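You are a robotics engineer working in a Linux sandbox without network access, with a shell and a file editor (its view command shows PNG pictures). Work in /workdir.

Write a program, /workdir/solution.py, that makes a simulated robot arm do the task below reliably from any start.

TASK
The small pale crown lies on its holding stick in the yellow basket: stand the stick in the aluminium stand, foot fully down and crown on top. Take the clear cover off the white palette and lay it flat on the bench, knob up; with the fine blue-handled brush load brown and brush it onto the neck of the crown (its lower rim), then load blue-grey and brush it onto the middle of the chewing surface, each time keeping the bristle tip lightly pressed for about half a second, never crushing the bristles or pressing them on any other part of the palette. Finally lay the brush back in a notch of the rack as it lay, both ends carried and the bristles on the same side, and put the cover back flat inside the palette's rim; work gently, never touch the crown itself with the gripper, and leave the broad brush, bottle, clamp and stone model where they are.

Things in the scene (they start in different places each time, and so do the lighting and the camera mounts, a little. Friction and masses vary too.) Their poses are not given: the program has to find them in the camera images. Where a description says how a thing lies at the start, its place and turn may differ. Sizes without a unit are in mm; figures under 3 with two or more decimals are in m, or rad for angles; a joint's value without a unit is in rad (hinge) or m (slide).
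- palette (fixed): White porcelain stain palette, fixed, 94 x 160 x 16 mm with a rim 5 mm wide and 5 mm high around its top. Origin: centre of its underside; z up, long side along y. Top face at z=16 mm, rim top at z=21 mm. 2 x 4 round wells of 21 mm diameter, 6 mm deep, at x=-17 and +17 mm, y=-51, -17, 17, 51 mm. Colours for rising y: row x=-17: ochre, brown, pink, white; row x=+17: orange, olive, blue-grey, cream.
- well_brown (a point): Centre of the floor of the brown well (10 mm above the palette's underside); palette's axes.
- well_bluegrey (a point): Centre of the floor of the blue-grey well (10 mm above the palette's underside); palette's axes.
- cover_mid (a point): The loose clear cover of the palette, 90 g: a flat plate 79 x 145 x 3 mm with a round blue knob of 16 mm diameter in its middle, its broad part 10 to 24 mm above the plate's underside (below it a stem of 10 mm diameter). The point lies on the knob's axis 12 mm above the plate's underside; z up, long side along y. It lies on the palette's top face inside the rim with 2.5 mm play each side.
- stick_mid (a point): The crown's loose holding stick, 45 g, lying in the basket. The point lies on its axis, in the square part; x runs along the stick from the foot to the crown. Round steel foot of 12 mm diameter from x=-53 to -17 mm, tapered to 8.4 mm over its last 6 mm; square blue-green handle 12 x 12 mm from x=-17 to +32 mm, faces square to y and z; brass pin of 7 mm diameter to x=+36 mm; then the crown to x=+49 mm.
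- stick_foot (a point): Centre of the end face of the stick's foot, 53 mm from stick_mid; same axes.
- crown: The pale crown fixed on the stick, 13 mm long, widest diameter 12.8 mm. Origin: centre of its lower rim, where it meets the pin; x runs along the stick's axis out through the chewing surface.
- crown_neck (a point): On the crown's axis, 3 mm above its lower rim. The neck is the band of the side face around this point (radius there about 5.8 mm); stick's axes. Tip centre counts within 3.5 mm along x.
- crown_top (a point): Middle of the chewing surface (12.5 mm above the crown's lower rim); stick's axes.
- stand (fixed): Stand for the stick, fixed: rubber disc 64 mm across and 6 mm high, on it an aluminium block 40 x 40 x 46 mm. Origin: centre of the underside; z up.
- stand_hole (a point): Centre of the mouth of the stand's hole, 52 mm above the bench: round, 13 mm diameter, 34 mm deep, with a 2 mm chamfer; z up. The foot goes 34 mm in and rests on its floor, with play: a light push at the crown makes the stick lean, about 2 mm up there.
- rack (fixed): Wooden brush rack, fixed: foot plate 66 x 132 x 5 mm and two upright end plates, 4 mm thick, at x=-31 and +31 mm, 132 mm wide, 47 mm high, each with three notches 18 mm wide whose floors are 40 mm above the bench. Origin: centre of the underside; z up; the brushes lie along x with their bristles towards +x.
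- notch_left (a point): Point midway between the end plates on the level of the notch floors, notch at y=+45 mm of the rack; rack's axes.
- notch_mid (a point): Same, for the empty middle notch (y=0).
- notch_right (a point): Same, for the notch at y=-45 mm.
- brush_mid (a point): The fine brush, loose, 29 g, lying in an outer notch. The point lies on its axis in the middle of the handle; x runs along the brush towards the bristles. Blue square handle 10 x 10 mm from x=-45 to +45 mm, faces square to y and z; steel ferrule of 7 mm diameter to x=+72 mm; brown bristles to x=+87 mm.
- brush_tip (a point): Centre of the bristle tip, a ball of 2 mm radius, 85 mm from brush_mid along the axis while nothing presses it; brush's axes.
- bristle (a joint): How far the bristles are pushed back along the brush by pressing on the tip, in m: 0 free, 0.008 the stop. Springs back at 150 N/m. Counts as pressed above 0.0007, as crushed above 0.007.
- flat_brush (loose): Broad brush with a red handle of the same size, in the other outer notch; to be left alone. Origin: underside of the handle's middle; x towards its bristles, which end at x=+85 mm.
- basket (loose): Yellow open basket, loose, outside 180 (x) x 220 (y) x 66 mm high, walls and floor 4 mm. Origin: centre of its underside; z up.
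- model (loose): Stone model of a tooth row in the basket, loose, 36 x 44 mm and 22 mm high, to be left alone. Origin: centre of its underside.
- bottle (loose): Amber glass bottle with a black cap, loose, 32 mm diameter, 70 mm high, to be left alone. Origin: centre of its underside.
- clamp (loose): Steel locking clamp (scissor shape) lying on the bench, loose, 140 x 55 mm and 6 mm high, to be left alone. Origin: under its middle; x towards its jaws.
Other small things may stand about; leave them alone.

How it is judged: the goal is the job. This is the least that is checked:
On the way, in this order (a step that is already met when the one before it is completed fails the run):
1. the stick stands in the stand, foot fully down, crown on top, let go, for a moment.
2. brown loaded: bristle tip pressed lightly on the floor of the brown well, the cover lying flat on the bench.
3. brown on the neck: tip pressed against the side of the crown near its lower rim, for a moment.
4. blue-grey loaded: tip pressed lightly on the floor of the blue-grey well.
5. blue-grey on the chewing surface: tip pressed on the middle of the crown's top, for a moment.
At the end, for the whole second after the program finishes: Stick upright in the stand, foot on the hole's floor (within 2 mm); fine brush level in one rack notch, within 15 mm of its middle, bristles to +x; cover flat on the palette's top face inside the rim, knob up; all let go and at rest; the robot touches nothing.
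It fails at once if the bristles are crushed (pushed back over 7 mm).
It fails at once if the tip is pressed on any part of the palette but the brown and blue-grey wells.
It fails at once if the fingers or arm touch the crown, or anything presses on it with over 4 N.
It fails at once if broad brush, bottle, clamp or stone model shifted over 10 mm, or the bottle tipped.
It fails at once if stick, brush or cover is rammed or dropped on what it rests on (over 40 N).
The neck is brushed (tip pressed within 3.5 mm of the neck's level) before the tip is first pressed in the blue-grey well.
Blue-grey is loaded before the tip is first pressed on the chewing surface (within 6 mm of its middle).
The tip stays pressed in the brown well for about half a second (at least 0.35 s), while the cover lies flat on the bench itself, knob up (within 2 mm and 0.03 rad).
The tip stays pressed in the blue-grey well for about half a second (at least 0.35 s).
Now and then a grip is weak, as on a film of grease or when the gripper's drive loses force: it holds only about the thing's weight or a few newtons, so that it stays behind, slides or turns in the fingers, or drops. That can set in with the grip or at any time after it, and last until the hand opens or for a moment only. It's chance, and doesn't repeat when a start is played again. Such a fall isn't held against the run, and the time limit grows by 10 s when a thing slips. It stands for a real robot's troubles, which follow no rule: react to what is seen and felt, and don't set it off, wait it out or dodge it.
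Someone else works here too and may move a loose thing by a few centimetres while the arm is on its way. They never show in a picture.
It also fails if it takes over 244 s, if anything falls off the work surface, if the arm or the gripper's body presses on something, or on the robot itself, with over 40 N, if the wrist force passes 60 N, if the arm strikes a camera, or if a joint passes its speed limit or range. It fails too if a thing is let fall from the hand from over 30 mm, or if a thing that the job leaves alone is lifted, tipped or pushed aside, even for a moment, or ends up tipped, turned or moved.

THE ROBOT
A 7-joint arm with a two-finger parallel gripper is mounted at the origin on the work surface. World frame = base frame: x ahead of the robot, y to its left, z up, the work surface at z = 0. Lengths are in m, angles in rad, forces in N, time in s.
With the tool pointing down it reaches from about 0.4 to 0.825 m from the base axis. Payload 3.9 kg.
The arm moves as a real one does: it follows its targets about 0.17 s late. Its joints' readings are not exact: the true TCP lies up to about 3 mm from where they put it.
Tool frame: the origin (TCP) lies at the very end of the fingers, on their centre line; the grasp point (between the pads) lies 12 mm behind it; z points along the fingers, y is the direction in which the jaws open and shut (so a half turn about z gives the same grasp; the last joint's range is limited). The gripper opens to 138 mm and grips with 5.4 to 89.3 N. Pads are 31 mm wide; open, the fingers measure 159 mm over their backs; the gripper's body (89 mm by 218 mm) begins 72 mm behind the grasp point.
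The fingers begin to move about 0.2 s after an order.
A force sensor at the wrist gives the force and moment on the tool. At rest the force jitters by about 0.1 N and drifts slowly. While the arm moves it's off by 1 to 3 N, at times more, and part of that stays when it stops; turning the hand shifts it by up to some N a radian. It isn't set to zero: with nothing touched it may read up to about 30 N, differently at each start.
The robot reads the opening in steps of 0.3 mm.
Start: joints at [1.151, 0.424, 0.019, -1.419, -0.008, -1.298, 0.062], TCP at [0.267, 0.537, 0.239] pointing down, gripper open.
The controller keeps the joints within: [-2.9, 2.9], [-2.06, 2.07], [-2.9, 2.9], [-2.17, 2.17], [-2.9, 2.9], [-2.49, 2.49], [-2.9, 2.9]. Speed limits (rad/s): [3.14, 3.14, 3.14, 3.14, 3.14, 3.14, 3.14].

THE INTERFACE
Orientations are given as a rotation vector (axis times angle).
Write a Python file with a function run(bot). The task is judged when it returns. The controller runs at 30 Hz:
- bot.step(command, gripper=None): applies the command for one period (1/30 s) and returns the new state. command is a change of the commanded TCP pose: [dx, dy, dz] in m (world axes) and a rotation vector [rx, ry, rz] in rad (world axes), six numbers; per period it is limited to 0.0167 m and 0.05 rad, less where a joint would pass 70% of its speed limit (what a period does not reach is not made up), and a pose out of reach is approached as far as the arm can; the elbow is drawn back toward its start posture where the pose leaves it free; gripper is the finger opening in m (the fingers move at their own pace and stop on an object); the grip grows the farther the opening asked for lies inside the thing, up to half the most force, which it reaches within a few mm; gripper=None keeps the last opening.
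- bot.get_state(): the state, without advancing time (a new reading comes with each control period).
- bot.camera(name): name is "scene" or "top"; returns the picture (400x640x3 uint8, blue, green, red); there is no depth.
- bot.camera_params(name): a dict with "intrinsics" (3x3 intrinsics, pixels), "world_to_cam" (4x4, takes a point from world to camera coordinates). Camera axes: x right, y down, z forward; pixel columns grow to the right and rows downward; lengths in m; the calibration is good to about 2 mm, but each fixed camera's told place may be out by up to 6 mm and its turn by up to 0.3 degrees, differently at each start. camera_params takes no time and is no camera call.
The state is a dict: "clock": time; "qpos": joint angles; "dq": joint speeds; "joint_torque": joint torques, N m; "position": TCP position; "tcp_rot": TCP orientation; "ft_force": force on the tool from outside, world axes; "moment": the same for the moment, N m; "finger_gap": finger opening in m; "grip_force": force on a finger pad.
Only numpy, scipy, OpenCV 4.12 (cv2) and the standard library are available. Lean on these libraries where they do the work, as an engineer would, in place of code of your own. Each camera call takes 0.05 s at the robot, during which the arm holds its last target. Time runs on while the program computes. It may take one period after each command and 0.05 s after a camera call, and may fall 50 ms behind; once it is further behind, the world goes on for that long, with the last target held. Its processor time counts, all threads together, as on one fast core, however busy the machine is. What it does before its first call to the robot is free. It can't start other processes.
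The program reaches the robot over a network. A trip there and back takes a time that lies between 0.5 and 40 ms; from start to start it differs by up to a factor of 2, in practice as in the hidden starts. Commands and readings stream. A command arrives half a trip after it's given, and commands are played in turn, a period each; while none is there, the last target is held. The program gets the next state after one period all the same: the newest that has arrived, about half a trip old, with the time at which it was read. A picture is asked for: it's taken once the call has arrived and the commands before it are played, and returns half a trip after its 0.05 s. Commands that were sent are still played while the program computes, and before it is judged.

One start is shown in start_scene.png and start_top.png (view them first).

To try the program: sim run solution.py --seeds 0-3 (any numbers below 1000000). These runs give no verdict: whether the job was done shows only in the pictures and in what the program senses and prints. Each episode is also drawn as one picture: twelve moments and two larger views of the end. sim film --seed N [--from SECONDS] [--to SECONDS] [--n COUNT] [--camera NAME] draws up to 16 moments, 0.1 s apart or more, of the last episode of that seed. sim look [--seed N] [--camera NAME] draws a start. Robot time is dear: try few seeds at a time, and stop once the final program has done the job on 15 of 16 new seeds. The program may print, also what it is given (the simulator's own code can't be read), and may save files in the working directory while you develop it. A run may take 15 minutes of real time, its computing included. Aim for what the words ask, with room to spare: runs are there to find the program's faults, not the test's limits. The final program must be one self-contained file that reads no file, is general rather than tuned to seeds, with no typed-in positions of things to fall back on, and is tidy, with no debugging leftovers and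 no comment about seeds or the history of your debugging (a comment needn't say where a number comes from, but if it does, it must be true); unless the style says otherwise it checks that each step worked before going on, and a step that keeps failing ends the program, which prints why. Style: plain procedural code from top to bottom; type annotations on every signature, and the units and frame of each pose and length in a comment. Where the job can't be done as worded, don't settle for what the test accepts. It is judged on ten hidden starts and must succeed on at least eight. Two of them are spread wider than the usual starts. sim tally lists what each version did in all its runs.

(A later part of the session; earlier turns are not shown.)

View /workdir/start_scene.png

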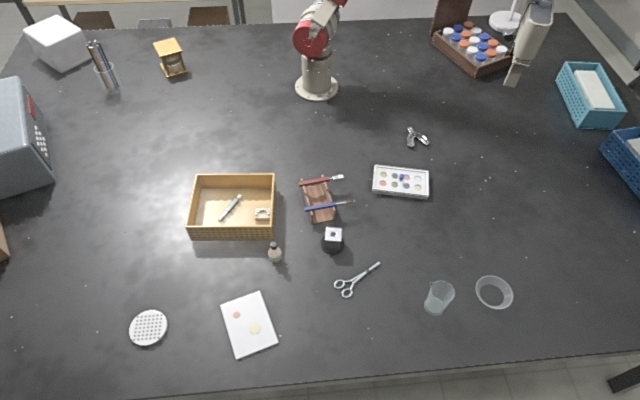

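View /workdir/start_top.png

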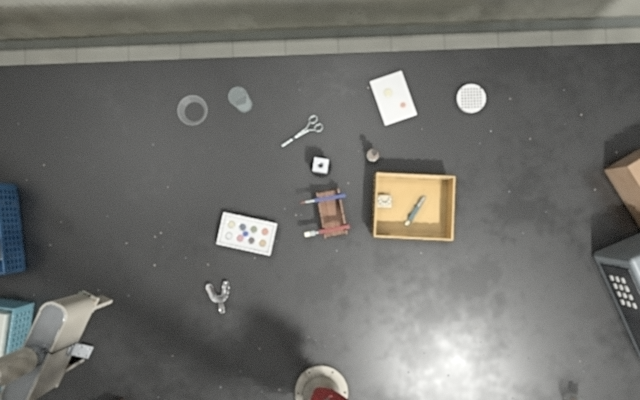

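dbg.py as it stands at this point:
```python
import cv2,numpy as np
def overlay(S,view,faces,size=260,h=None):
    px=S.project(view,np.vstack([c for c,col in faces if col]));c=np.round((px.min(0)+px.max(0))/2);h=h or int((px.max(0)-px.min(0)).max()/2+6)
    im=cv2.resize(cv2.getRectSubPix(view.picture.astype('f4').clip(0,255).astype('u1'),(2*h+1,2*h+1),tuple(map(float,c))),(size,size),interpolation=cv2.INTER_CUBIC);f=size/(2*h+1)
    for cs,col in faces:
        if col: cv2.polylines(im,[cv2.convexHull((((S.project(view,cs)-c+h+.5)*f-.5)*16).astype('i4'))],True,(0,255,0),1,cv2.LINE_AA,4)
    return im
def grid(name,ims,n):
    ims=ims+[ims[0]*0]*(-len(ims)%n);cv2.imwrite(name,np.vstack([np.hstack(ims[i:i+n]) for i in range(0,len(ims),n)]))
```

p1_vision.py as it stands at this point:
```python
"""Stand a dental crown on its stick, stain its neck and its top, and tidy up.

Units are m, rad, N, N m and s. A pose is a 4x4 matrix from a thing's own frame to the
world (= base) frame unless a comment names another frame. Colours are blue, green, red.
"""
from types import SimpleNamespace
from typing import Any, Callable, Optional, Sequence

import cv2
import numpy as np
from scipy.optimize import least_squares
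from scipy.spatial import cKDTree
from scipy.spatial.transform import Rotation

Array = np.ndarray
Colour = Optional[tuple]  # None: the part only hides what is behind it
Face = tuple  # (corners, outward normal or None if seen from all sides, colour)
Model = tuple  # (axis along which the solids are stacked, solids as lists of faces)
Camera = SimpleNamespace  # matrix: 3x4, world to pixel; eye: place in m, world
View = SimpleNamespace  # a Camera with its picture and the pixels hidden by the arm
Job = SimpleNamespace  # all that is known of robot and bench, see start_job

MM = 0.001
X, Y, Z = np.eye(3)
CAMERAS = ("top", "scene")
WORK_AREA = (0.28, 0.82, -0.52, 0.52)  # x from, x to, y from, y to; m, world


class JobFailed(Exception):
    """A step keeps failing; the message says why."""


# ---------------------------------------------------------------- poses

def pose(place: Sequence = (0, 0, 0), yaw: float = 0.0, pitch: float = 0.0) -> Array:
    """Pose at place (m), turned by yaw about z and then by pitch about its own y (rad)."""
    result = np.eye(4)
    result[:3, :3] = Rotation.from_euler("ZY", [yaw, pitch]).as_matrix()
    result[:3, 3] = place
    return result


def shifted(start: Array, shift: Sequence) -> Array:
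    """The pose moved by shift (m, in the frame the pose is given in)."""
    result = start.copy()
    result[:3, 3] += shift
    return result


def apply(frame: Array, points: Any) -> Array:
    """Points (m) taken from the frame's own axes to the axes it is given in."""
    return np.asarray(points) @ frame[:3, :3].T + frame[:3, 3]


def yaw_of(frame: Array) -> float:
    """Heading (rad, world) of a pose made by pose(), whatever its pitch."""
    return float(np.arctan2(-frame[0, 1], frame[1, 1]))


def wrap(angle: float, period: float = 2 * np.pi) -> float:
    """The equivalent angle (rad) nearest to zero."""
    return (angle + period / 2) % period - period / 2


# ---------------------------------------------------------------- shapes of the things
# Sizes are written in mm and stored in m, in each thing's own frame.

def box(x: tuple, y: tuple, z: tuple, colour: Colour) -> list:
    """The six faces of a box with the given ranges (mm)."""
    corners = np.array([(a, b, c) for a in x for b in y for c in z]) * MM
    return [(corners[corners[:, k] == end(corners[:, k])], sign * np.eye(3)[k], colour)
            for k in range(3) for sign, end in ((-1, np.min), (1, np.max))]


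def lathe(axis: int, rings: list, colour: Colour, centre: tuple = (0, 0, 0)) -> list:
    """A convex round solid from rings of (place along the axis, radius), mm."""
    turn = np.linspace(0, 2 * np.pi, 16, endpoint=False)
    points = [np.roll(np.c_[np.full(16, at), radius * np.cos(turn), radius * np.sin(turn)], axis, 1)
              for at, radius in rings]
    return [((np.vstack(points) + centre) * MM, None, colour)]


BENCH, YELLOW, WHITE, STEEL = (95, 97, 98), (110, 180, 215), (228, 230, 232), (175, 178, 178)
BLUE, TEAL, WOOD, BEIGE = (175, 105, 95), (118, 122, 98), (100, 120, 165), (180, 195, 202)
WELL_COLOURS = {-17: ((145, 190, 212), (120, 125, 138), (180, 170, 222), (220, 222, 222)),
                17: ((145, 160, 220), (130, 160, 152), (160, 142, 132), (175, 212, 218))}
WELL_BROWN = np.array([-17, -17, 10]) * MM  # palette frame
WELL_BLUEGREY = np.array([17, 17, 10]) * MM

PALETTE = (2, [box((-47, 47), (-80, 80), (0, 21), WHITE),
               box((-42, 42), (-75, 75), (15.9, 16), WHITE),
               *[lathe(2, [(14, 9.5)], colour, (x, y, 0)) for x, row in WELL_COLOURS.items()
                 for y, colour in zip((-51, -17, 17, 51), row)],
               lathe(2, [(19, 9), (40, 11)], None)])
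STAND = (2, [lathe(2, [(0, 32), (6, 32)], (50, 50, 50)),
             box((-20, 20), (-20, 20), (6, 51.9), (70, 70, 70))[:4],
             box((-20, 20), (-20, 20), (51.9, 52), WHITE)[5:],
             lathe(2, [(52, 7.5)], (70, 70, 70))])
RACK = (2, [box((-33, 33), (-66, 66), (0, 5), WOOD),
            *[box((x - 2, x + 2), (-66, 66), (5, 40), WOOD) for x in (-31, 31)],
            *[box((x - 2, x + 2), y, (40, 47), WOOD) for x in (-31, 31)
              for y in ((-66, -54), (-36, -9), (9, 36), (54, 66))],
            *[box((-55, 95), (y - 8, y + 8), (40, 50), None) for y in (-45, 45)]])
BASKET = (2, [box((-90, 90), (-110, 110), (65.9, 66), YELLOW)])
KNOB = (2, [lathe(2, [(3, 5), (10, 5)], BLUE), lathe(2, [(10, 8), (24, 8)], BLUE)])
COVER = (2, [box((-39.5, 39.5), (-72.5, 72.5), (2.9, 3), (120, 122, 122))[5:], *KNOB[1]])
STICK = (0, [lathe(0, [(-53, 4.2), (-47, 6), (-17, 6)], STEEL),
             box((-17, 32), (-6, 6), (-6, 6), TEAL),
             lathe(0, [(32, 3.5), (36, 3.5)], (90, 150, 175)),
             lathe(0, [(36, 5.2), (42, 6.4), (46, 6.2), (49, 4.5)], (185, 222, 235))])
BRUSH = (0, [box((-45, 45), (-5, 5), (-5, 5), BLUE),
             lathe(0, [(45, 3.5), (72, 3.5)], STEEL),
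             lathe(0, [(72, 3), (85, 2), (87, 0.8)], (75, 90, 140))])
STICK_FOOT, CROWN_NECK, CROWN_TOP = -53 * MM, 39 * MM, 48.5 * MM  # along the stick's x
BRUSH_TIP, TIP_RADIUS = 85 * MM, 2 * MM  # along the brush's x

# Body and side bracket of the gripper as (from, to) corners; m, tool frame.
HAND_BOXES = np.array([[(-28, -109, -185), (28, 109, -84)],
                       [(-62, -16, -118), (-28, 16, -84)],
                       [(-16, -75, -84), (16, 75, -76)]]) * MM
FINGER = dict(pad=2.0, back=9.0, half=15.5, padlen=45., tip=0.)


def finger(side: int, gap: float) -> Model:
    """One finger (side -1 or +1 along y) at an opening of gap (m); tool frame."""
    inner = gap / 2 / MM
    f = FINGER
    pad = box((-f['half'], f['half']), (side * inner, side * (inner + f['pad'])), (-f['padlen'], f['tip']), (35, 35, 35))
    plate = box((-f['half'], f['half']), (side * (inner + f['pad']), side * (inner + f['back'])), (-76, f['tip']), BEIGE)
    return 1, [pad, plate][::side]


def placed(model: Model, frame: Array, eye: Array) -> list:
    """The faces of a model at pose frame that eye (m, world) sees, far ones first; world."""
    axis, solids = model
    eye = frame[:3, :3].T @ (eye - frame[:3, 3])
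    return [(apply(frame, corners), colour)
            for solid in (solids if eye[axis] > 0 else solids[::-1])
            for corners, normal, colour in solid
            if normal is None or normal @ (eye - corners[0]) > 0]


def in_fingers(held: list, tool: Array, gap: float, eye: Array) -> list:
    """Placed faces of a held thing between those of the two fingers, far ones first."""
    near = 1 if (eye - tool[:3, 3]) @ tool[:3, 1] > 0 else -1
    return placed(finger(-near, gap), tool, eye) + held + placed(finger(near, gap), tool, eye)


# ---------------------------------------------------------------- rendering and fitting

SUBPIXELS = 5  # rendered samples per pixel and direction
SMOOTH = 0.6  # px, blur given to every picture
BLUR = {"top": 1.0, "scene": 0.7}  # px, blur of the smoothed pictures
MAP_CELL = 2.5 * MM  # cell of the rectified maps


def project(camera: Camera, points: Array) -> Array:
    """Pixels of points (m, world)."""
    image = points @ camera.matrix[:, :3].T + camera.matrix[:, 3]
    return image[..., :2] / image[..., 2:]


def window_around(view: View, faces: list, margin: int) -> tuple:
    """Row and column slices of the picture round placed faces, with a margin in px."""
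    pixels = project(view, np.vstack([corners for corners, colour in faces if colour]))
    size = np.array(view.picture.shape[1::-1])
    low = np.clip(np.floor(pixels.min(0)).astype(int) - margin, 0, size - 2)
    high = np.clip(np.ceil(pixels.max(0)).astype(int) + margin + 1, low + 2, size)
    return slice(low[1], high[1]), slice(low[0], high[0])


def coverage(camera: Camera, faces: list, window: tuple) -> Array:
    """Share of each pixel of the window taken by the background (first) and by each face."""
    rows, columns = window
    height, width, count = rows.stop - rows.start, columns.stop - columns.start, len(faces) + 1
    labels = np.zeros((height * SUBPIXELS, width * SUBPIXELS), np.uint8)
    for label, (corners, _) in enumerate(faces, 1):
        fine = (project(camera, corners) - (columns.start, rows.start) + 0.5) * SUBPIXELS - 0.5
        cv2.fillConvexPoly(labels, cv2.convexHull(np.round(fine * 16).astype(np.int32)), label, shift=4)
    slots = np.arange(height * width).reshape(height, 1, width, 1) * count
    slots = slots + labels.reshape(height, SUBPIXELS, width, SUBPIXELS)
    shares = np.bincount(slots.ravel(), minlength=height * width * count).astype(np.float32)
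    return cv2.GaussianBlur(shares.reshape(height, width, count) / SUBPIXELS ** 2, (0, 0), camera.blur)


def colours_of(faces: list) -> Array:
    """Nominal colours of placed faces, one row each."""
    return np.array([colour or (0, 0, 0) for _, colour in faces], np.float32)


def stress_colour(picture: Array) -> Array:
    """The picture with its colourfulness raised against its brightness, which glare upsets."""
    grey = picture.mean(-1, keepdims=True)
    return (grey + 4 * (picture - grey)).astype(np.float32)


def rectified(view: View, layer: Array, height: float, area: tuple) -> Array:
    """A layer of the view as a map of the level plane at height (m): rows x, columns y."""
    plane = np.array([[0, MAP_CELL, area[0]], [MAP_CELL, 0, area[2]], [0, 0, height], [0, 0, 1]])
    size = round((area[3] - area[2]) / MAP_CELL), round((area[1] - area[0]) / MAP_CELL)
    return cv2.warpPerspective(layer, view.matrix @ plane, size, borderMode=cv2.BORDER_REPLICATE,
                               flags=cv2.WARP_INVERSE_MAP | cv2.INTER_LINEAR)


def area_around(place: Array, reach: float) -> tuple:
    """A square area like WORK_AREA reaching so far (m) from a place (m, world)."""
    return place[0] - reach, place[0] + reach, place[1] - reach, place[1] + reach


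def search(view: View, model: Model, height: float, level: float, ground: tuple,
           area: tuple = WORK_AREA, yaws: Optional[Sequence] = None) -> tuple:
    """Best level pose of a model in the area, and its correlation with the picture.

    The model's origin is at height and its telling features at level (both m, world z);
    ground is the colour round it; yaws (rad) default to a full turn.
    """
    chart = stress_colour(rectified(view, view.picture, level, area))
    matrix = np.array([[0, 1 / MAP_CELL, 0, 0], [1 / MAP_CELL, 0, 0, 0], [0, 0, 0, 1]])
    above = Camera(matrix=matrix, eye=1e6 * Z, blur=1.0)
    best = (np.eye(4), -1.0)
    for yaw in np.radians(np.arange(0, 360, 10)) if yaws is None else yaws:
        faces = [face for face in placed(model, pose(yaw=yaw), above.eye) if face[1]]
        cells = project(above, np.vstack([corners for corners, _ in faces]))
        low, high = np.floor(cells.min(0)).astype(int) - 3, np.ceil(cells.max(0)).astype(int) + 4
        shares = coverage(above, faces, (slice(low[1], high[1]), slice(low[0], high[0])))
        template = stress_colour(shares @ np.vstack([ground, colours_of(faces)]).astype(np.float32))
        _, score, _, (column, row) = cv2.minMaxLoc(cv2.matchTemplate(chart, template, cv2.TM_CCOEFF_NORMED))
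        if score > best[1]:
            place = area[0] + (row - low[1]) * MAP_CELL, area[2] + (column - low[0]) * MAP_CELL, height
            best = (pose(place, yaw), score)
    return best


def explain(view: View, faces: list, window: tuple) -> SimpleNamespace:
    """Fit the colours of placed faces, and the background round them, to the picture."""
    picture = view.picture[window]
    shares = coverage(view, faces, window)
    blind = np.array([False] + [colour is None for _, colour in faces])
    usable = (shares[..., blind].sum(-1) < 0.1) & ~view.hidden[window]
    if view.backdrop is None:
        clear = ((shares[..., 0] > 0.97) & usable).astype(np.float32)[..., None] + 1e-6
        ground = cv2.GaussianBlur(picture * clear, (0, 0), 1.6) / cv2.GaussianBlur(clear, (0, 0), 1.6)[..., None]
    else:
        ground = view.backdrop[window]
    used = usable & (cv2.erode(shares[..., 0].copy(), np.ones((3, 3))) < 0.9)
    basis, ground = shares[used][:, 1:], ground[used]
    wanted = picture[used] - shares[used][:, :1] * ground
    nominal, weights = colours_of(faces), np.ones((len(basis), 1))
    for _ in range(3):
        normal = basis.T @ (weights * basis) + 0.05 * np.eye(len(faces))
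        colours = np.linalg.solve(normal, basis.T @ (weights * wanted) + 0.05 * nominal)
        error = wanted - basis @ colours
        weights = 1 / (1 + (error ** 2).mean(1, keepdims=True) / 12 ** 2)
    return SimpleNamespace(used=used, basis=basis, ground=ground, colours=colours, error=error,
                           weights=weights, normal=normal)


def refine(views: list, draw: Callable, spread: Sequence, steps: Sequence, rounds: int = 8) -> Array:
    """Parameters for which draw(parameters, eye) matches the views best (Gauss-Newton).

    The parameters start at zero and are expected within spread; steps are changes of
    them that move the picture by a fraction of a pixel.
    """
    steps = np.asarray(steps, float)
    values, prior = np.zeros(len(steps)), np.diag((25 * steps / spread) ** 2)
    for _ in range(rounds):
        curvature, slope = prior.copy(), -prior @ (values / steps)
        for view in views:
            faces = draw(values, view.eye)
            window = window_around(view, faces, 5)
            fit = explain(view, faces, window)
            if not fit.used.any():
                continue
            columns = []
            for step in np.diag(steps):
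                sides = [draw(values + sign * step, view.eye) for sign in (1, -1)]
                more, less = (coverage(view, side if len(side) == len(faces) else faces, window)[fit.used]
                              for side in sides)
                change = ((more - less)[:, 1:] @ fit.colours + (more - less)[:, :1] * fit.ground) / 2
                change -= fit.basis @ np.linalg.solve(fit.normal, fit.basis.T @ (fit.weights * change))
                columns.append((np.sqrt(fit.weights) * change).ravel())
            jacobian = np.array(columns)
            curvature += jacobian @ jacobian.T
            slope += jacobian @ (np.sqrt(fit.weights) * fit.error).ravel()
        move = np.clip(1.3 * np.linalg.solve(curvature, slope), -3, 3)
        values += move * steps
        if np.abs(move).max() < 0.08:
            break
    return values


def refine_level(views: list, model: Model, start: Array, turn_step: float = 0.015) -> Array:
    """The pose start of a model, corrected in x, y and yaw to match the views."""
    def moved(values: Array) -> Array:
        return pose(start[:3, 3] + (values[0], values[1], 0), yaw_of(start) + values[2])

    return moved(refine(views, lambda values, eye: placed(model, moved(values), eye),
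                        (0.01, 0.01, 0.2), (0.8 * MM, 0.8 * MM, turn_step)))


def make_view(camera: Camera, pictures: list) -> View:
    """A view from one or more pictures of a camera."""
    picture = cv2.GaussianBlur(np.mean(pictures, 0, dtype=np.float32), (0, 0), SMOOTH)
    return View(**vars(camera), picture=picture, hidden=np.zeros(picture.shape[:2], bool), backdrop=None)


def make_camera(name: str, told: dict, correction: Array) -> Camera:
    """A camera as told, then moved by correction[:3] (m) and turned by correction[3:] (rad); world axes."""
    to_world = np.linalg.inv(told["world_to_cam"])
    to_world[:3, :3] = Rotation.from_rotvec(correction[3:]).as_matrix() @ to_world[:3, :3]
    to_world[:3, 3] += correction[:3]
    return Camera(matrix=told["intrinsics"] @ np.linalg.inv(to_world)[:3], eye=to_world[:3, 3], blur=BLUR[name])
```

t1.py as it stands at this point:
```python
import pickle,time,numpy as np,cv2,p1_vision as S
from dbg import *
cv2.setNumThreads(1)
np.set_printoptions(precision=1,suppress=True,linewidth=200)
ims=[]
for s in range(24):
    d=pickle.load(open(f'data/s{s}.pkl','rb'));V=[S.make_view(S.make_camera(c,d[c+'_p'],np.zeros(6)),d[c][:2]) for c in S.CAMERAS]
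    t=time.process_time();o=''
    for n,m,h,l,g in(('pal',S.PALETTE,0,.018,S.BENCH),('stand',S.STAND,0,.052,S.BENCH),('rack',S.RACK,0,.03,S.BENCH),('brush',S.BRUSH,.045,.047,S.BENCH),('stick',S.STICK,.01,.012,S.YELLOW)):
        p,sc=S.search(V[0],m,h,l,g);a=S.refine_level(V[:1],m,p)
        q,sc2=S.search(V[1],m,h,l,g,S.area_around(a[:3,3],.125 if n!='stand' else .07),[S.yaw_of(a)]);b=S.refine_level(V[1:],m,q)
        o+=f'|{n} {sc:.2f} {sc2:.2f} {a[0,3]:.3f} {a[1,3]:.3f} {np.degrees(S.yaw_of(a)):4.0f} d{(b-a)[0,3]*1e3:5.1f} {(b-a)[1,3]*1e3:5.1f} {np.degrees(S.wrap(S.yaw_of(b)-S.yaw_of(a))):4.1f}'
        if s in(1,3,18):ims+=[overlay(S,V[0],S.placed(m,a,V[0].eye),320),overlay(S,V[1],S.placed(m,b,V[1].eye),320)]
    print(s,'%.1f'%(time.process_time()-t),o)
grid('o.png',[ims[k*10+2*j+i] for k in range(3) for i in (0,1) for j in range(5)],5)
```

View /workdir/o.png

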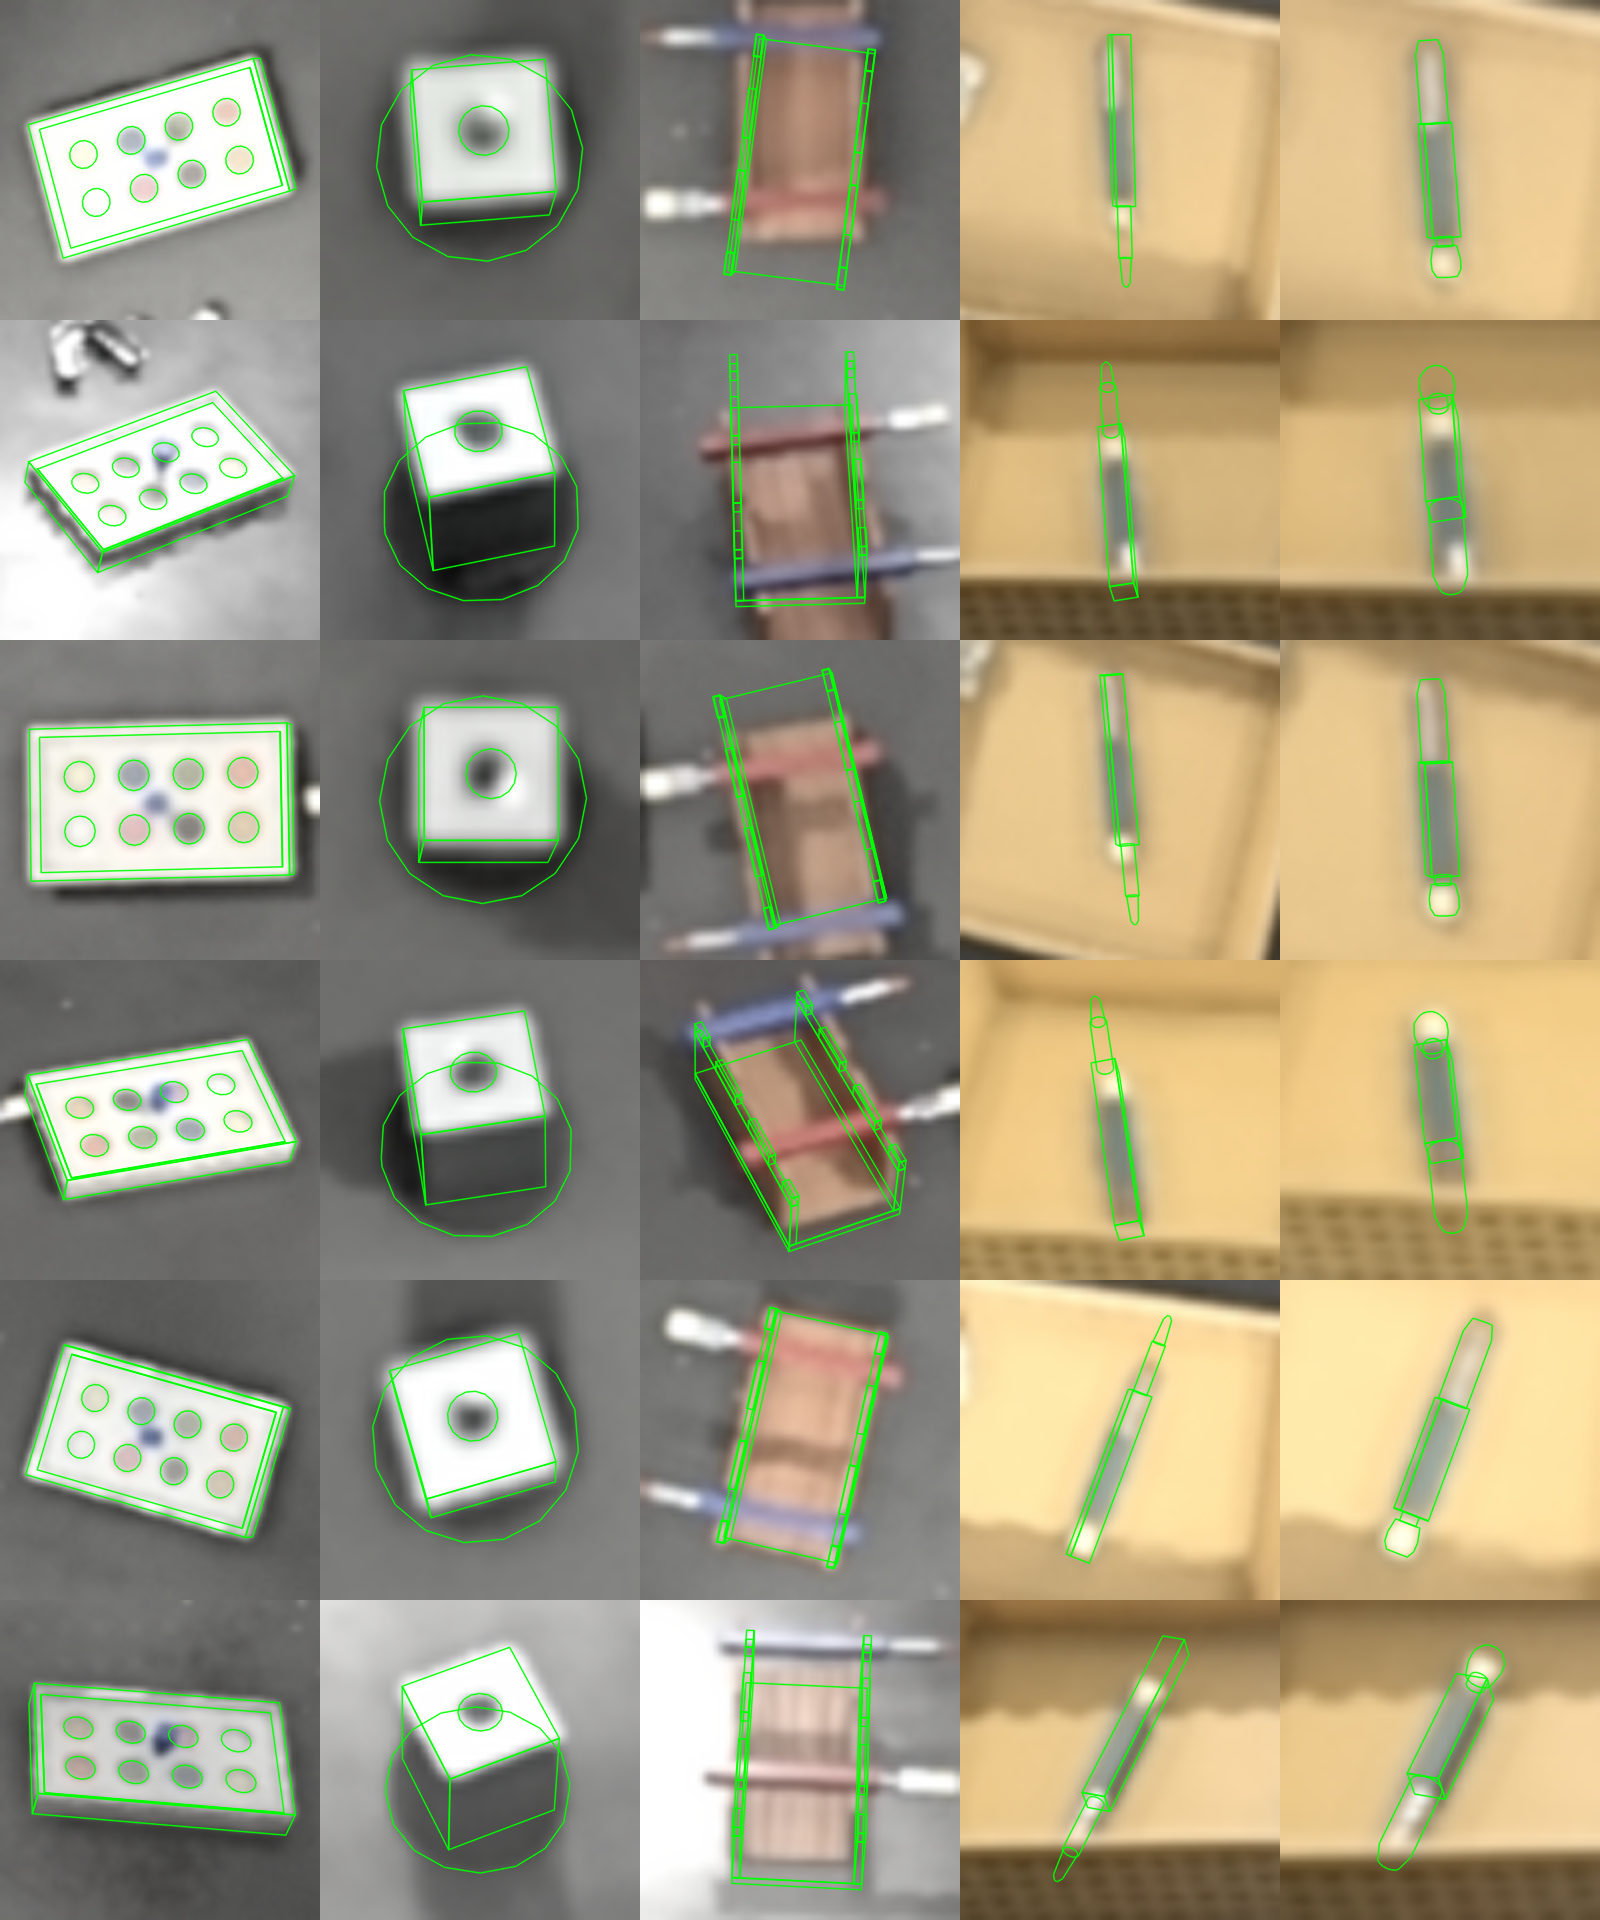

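```bash
cd /workdir; python3 - <<'E'
s=open('p1_vision.py').read()
a=s.index('def stress_colour');b=s.index('def rectified')
s=s[:a]+'''def hues(picture: Array) -> Array:
    """Brightness and, stressed because glare upsets them less, blueness, warmth and tealness."""
    blue, green, red = np.moveaxis(picture, -1, 0)
    blueness = np.maximum(blue - green, 0)
    return np.stack([green, 4 * blueness, 2 * np.maximum(red - blue, 0),
                     6 * np.maximum(green - red - blueness, 0)], -1).astype(np.float32)


'''+s[b:]
s=s.replace('stress_colour','hues')
s=s.replace('''*[box((-55, 95), (y - 8, y + 8), (40, 50), None) for y in (-45, 45)]])''','''*[box((-55, 95), (y - 8, y + 8), (40, 50), None) for y in (-45, 45)]])
LOADED_RACK = (2, [*RACK[1], *[part for y in (-45, 45) for part in (
    box((-45, 45), (y - 5, y + 5), (40, 50), (125, 110, 140)),
    box((45, 75), (y - 4, y + 4), (41, 49), STEEL))]])''')
s=s.replace('''            lathe(2, [(52, 7.5)], (70, 70, 70))])''','''            lathe(2, [(52, 7.5)], (70, 70, 70))])
STAND_TOP = (2, [STAND[1][2], lathe(2, [(52, 8)], None)])''')
open('p1_vision.py','w').write(s)
E
cat > t1.py <<'E'
import pickle,time,numpy as np,cv2,p1_vision as S
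from dbg import *
cv2.setNumThreads(1)
np.set_printoptions(precision=1,suppress=True,linewidth=200)
ims=[]
for s in range(24):
    d=pickle.load(open(f'data/s{s}.pkl','rb'));V=[S.make_view(S.make_camera(c,d[c+'_p'],np.zeros(6)),d[c][:2]) for c in S.CAMERAS]
    t=time.process_time();o='';R={};sh=None
    for n,m,m2,h,l,g in(('pal',S.PALETTE,S.PALETTE,0,.018,S.BENCH),('stand',S.STAND,S.STAND_TOP,0,.052,S.BENCH),('rack',S.LOADED_RACK,S.RACK,0,.035,S.BENCH),('brush',S.BRUSH,S.BRUSH,.045,.047,S.BENCH),('stick',S.STICK,S.STICK,.01,.012,S.YELLOW)):
        p,sc=S.search(V[0],m,h,l,g);a=S.refine_level(V[:1],m2,p);R[n]=a
        if sh is None: q,sc2=S.search(V[1],m,h,l,g,S.area_around(a[:3,3],.125),[S.yaw_of(a)])
        else: q=S.shifted(a,sh)
        b=S.refine_level(V[1:],m2,q)
        if sh is None: sh=(b-a)[:3,3]
        o+=f'|{n} {sc:.2f} {a[0,3]:.3f} {a[1,3]:.3f} {np.degrees(S.yaw_of(a)):4.0f} d{(b-a)[0,3]*1e3:5.1f} {(b-a)[1,3]*1e3:5.1f} {np.degrees(S.wrap(S.yaw_of(b)-S.yaw_of(a))):4.1f}'
        if s in(1,3,18):ims+=[overlay(S,V[0],S.placed(m2,a,V[0].eye),240),overlay(S,V[1],S.placed(m2,b,V[1].eye),240)]
    r=np.linalg.inv(R['rack'])@R['brush']
    print(s,o,r[:2,3]*1e3,'%.1f'%np.degrees(S.yaw_of(r)))
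grid('o.png',[ims[k*10+2*j+i] for k in range(3) for i in (0,1) for j in range(5)],5)
E
OMP_NUM_THREADS=1 python3 t1.py
```

View /workdir/o.png

```text
0 |pal 0.92 0.470 0.203  -17 d-15.0   0.2  0.1|stand 0.90 0.625 0.020   61 d-12.2   0.9 -4.5|rack 0.76 0.476 -0.095   82 d-13.9  -0.9  0.2|brush 0.61 0.433 -0.086   82 d-14.6  -0.1  2.1|stick 0.85 0.530 -0.344  132 d-14.3  -0.0  0.3 [ 3.4 43.6] -0.0
1 |pal 0.89 0.432 0.309   15 d 10.7 -10.8  0.5|stand 0.92 0.697 -0.065    3 d  9.6  -9.3 -0.1|rack 0.77 0.519 -0.001   89 d  9.2  -8.8 -0.1|brush 0.68 0.564 0.002   89 d  8.0  -9.5  0.7|stick 0.84 0.464 -0.277 -178 d  6.5  -8.1 -1.1 [  3.3 -45.8] -0.6
2 |pal 0.90 0.478 0.216  -14 d -7.3   3.6  0.1|stand 0.90 0.712 0.014   65 d -4.9   3.8  1.3|rack 0.70 0.486 -0.012  -87 d -4.7   4.9  1.0|brush 0.74 0.529 -0.010   92 d -5.8   4.3  1.4|stick 0.85 0.546 -0.292 -164 d -6.1   4.9 -2.8 [ 0.8 43. ] 179.0
3 |pal 0.88 0.520 0.217    3 d  0.5   1.9  0.2|stand 0.91 0.714 -0.084    1 d  2.2   3.0 -0.2|rack 0.70 0.494 0.030  100 d  3.1   2.3  0.3|brush 0.65 0.448 0.022   99 d  3.2   2.6  2.4|stick 0.82 0.447 -0.311 -176 d  1.2   3.2 -1.9 [ 0.4 45.9] -0.8
4 |pal 0.90 0.506 0.260  -15 d -5.6   3.0  0.5|stand 0.91 0.658 -0.024   -2 d -1.2   2.5  1.0|rack 0.77 0.528 -0.018   87 d -1.8   1.0  1.0|brush 0.61 0.572 -0.019   87 d -3.7   0.9  1.1|stick 0.81 0.473 -0.284 -136 d -1.5   0.6  2.6 [  2.1 -43.9] 0.6
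5 |pal 0.92 0.528 0.229   -8 d -3.2  -2.4  0.0|stand 0.90 0.624 0.082   71 d  1.0  -2.0  0.1|rack 0.68 0.505 0.000   98 d  0.1  -3.9  0.4|brush 0.69 0.461 -0.006   97 d -1.3  -2.6  0.9|stick 0.86 0.533 -0.348 -163 d  0.2  -4.4  1.3 [-0.1 44.8] -0.8
6 |pal 0.87 0.513 0.261   -5 d  4.6   2.6  0.7|stand 0.92 0.636 -0.001   24 d  6.5   1.2 -0.1|rack 0.81 0.465 0.045   97 d  4.6   2.3 -0.5|brush 0.52 0.421 0.036  -84 d  4.5   4.8  1.0|stick 0.75 0.517 -0.288  162 d  0.7   3.2 -0.6 [-3.9 45.1] 179.4
7 |pal 0.94 0.510 0.290   -9 d -3.0   7.1  0.0|stand 0.89 0.694 -0.056   75 d -0.9   4.0  1.7|rack 0.72 0.512 -0.040  -89 d -1.2   4.7  0.0|brush 0.71 0.467 -0.036   92 d -2.5   5.6  2.7|stick 0.83 0.462 -0.346  106 d -0.9   2.7  6.7 [ -3.8 -45.2] -178.9
8 |pal 0.95 0.482 0.239   10 d  9.6  -1.8 -0.2|stand 0.90 0.657 -0.062   72 d  8.1  -0.9  1.6|rack 0.69 0.469 -0.089   88 d 10.1  -0.1  0.4|brush 0.69 0.516 -0.087   88 d  8.3  -0.9  1.6|stick 0.83 0.474 -0.304  132 d  8.4   0.4  1.1 [  3.1 -46.4] 0.4
9 |pal 0.92 0.533 0.269    9 d-12.4   1.8 -0.3|stand 0.92 0.678 -0.046   58 d -7.9   0.9  2.0|rack 0.69 0.503 0.004   96 d -9.3   1.3  0.3|brush 0.63 0.547 0.008   97 d-10.0   1.5  1.4|stick 0.86 0.464 -0.283 -171 d -7.5  -1.1 -5.6 [ -1.  -43.9] 0.2
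10 |pal 0.93 0.528 0.240  -12 d  4.1   3.9 -0.1|stand 0.92 0.691 0.020   80 d  4.0   4.6 -1.4|rack 0.78 0.534 -0.059  100 d  4.5   4.0 -0.1|brush 0.62 0.490 -0.068  101 d  2.9   5.5  1.4|stick 0.81 0.547 -0.306 -129 d  2.1   3.9 -4.8 [-1.9 44.5] 1.0
11 |pal 0.92 0.510 0.271  -16 d  2.4  -3.7  0.1|stand 0.92 0.641 -0.023    0 d  4.3  -3.6  0.6|rack 0.78 0.516 -0.032   97 d  4.5  -3.8  0.8|brush 0.55 0.471 -0.037   97 d  2.4  -3.3  0.5|stick 0.84 0.492 -0.391  125 d  2.9  -3.3  1.6 [ 0.9 45.1] 0.6
12 |pal 0.93 0.481 0.323  -11 d  6.9  -7.0  0.2|stand 0.93 0.680 0.015    2 d  6.3  -4.4 -0.3|rack 0.69 0.518 0.009  -91 d  8.4  -4.8 -0.3|brush 0.78 0.473 0.010   88 d  7.2  -3.9  1.4|stick 0.82 0.467 -0.249 -137 d  6.3  -4.3 -0.1 [  0.5 -45.1] 179.5
13 |pal 0.89 0.510 0.222   -8 d -4.9  -2.8 -0.1|stand 0.91 0.673 0.087   20 d -3.6  -2.5  0.9|rack 0.68 0.489 -0.060   88 d -3.6  -2.9 -0.4|brush 0.75 0.533 -0.064   88 d -5.2  -2.1  0.9|stick 0.84 0.489 -0.382 -149 d -5.8  -0.4 -0.8 [ -2.4 -44.4] -0.3
14 |pal 0.92 0.474 0.312   13 d -0.8  -0.1  0.0|stand 0.90 0.605 0.034   59 d  1.8  -0.6  3.1|rack 0.70 0.474 -0.029  -89 d -1.4  -0.1 -0.3|brush 0.76 0.518 -0.029   90 d  1.4  -1.3  1.2|stick 0.84 0.431 -0.375 -136 d  4.0  -0.5 -4.6 [ 0.8 44.1] 179.1
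15 |pal 0.91 0.564 0.274  -16 d  1.2  -1.3  0.1|stand 0.93 0.647 0.075   24 d  2.0  -1.5 -1.4|rack 0.72 0.473 0.032   99 d  3.1  -0.2  0.5|brush 0.64 0.428 0.024  100 d  2.9  -0.6  1.4|stick 0.84 0.516 -0.355  131 d  0.2   1.8 -0.0 [-0.5 45.3] 1.1
16 |pal 0.90 0.516 0.209   -6 d  7.6   9.1  0.2|stand 0.92 0.654 -0.009   13 d  9.4   9.8 -0.4|rack 0.74 0.467 0.017  101 d  9.3   9.8  0.2|brush 0.62 0.510 0.032  -80 d  8.4   8.6  0.0|stick 0.81 0.487 -0.291 -147 d  7.7  10.9 -0.5 [  5.8 -45.5] 179.4
17 |pal 0.88 0.506 0.250   -5 d 10.6  -7.2 -0.8|stand 0.94 0.665 -0.043    7 d 11.8  -6.7  0.4|rack 0.66 0.459 0.011   79 d  9.4  -6.6 -0.2|brush 0.71 0.416 0.021   79 d 11.7  -6.3  1.5|stick 0.81 0.502 -0.327 -176 d  9.9  -9.1 -5.6 [ 2.1 43.9] -0.8
18 |pal 0.90 0.544 0.326  -14 d  6.1   0.6 -0.2|stand 0.93 0.686 -0.019   18 d  6.1  -0.3 -1.5|rack 0.80 0.498 0.025   79 d  5.3   2.3  0.9|brush 0.55 0.453 0.036   80 d  6.1   3.3  0.9|stick 0.83 0.446 -0.347  160 d  3.6   2.0 -0.4 [ 2.1 45.7] 0.9
19 |pal 0.91 0.510 0.239  -15 d-10.4  -1.6  0.1|stand 0.93 0.655 -0.010   -4 d -7.7  -4.1 -1.3|rack 0.71 0.492 -0.067  -87 d -9.4  -3.1  0.9|brush 0.64 0.448 -0.071  -86 d -9.9  -2.2  0.7|stick 0.83 0.522 -0.326  138 d-11.3  -3.0 -0.1 [  1.7 -44.4] 1.5
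20 |pal 0.88 0.446 0.258    1 d  5.4   1.2 -0.1|stand 0.92 0.652 0.030   73 d  4.2   1.7  1.4|rack 0.70 0.485 -0.096   97 d  4.3   0.7  0.7|brush 0.61 0.529 -0.092  -84 d  2.9   1.9 -0.1|stick 0.76 0.419 -0.369  152 d  1.6   4.4  0.6 [ -1.4 -44.8] 179.5
21 |pal 0.91 0.456 0.215  -14 d -8.8  -4.8  0.2|stand 0.91 0.699 -0.012   10 d -6.0  -5.2 -1.7|rack 0.78 0.498 0.015   93 d -9.6  -3.9  2.0|brush 0.54 0.542 0.021   93 d -8.0  -5.7  1.2|stick 0.85 0.534 -0.269 -160 d -8.1  -5.8 -0.5 [  3.8 -44.5] 0.2
22 |pal 0.88 0.499 0.242    5 d -5.1   4.9 -0.2|stand 0.90 0.691 -0.018   58 d -2.7   5.9 -0.1|rack 0.73 0.496 -0.012   96 d -1.9   5.5 -0.3|brush 0.60 0.541 -0.006   97 d -3.8   5.3  1.1|stick 0.79 0.533 -0.305  154 d -0.7   8.0 -7.3 [  0.9 -45.7] 0.6
23 |pal 0.92 0.462 0.291  -13 d -3.8   6.5  0.3|stand 0.87 0.706 -0.018   81 d -0.4   8.5 -2.2|rack 0.72 0.518 -0.017   87 d -4.4   7.5 -0.2|brush 0.71 0.472 -0.014   87 d -1.1   7.3  2.8|stick 0.76 0.455 -0.239 -162 d -2.6   6.8 -0.3 [ 0.1 45.5] -0.1
```

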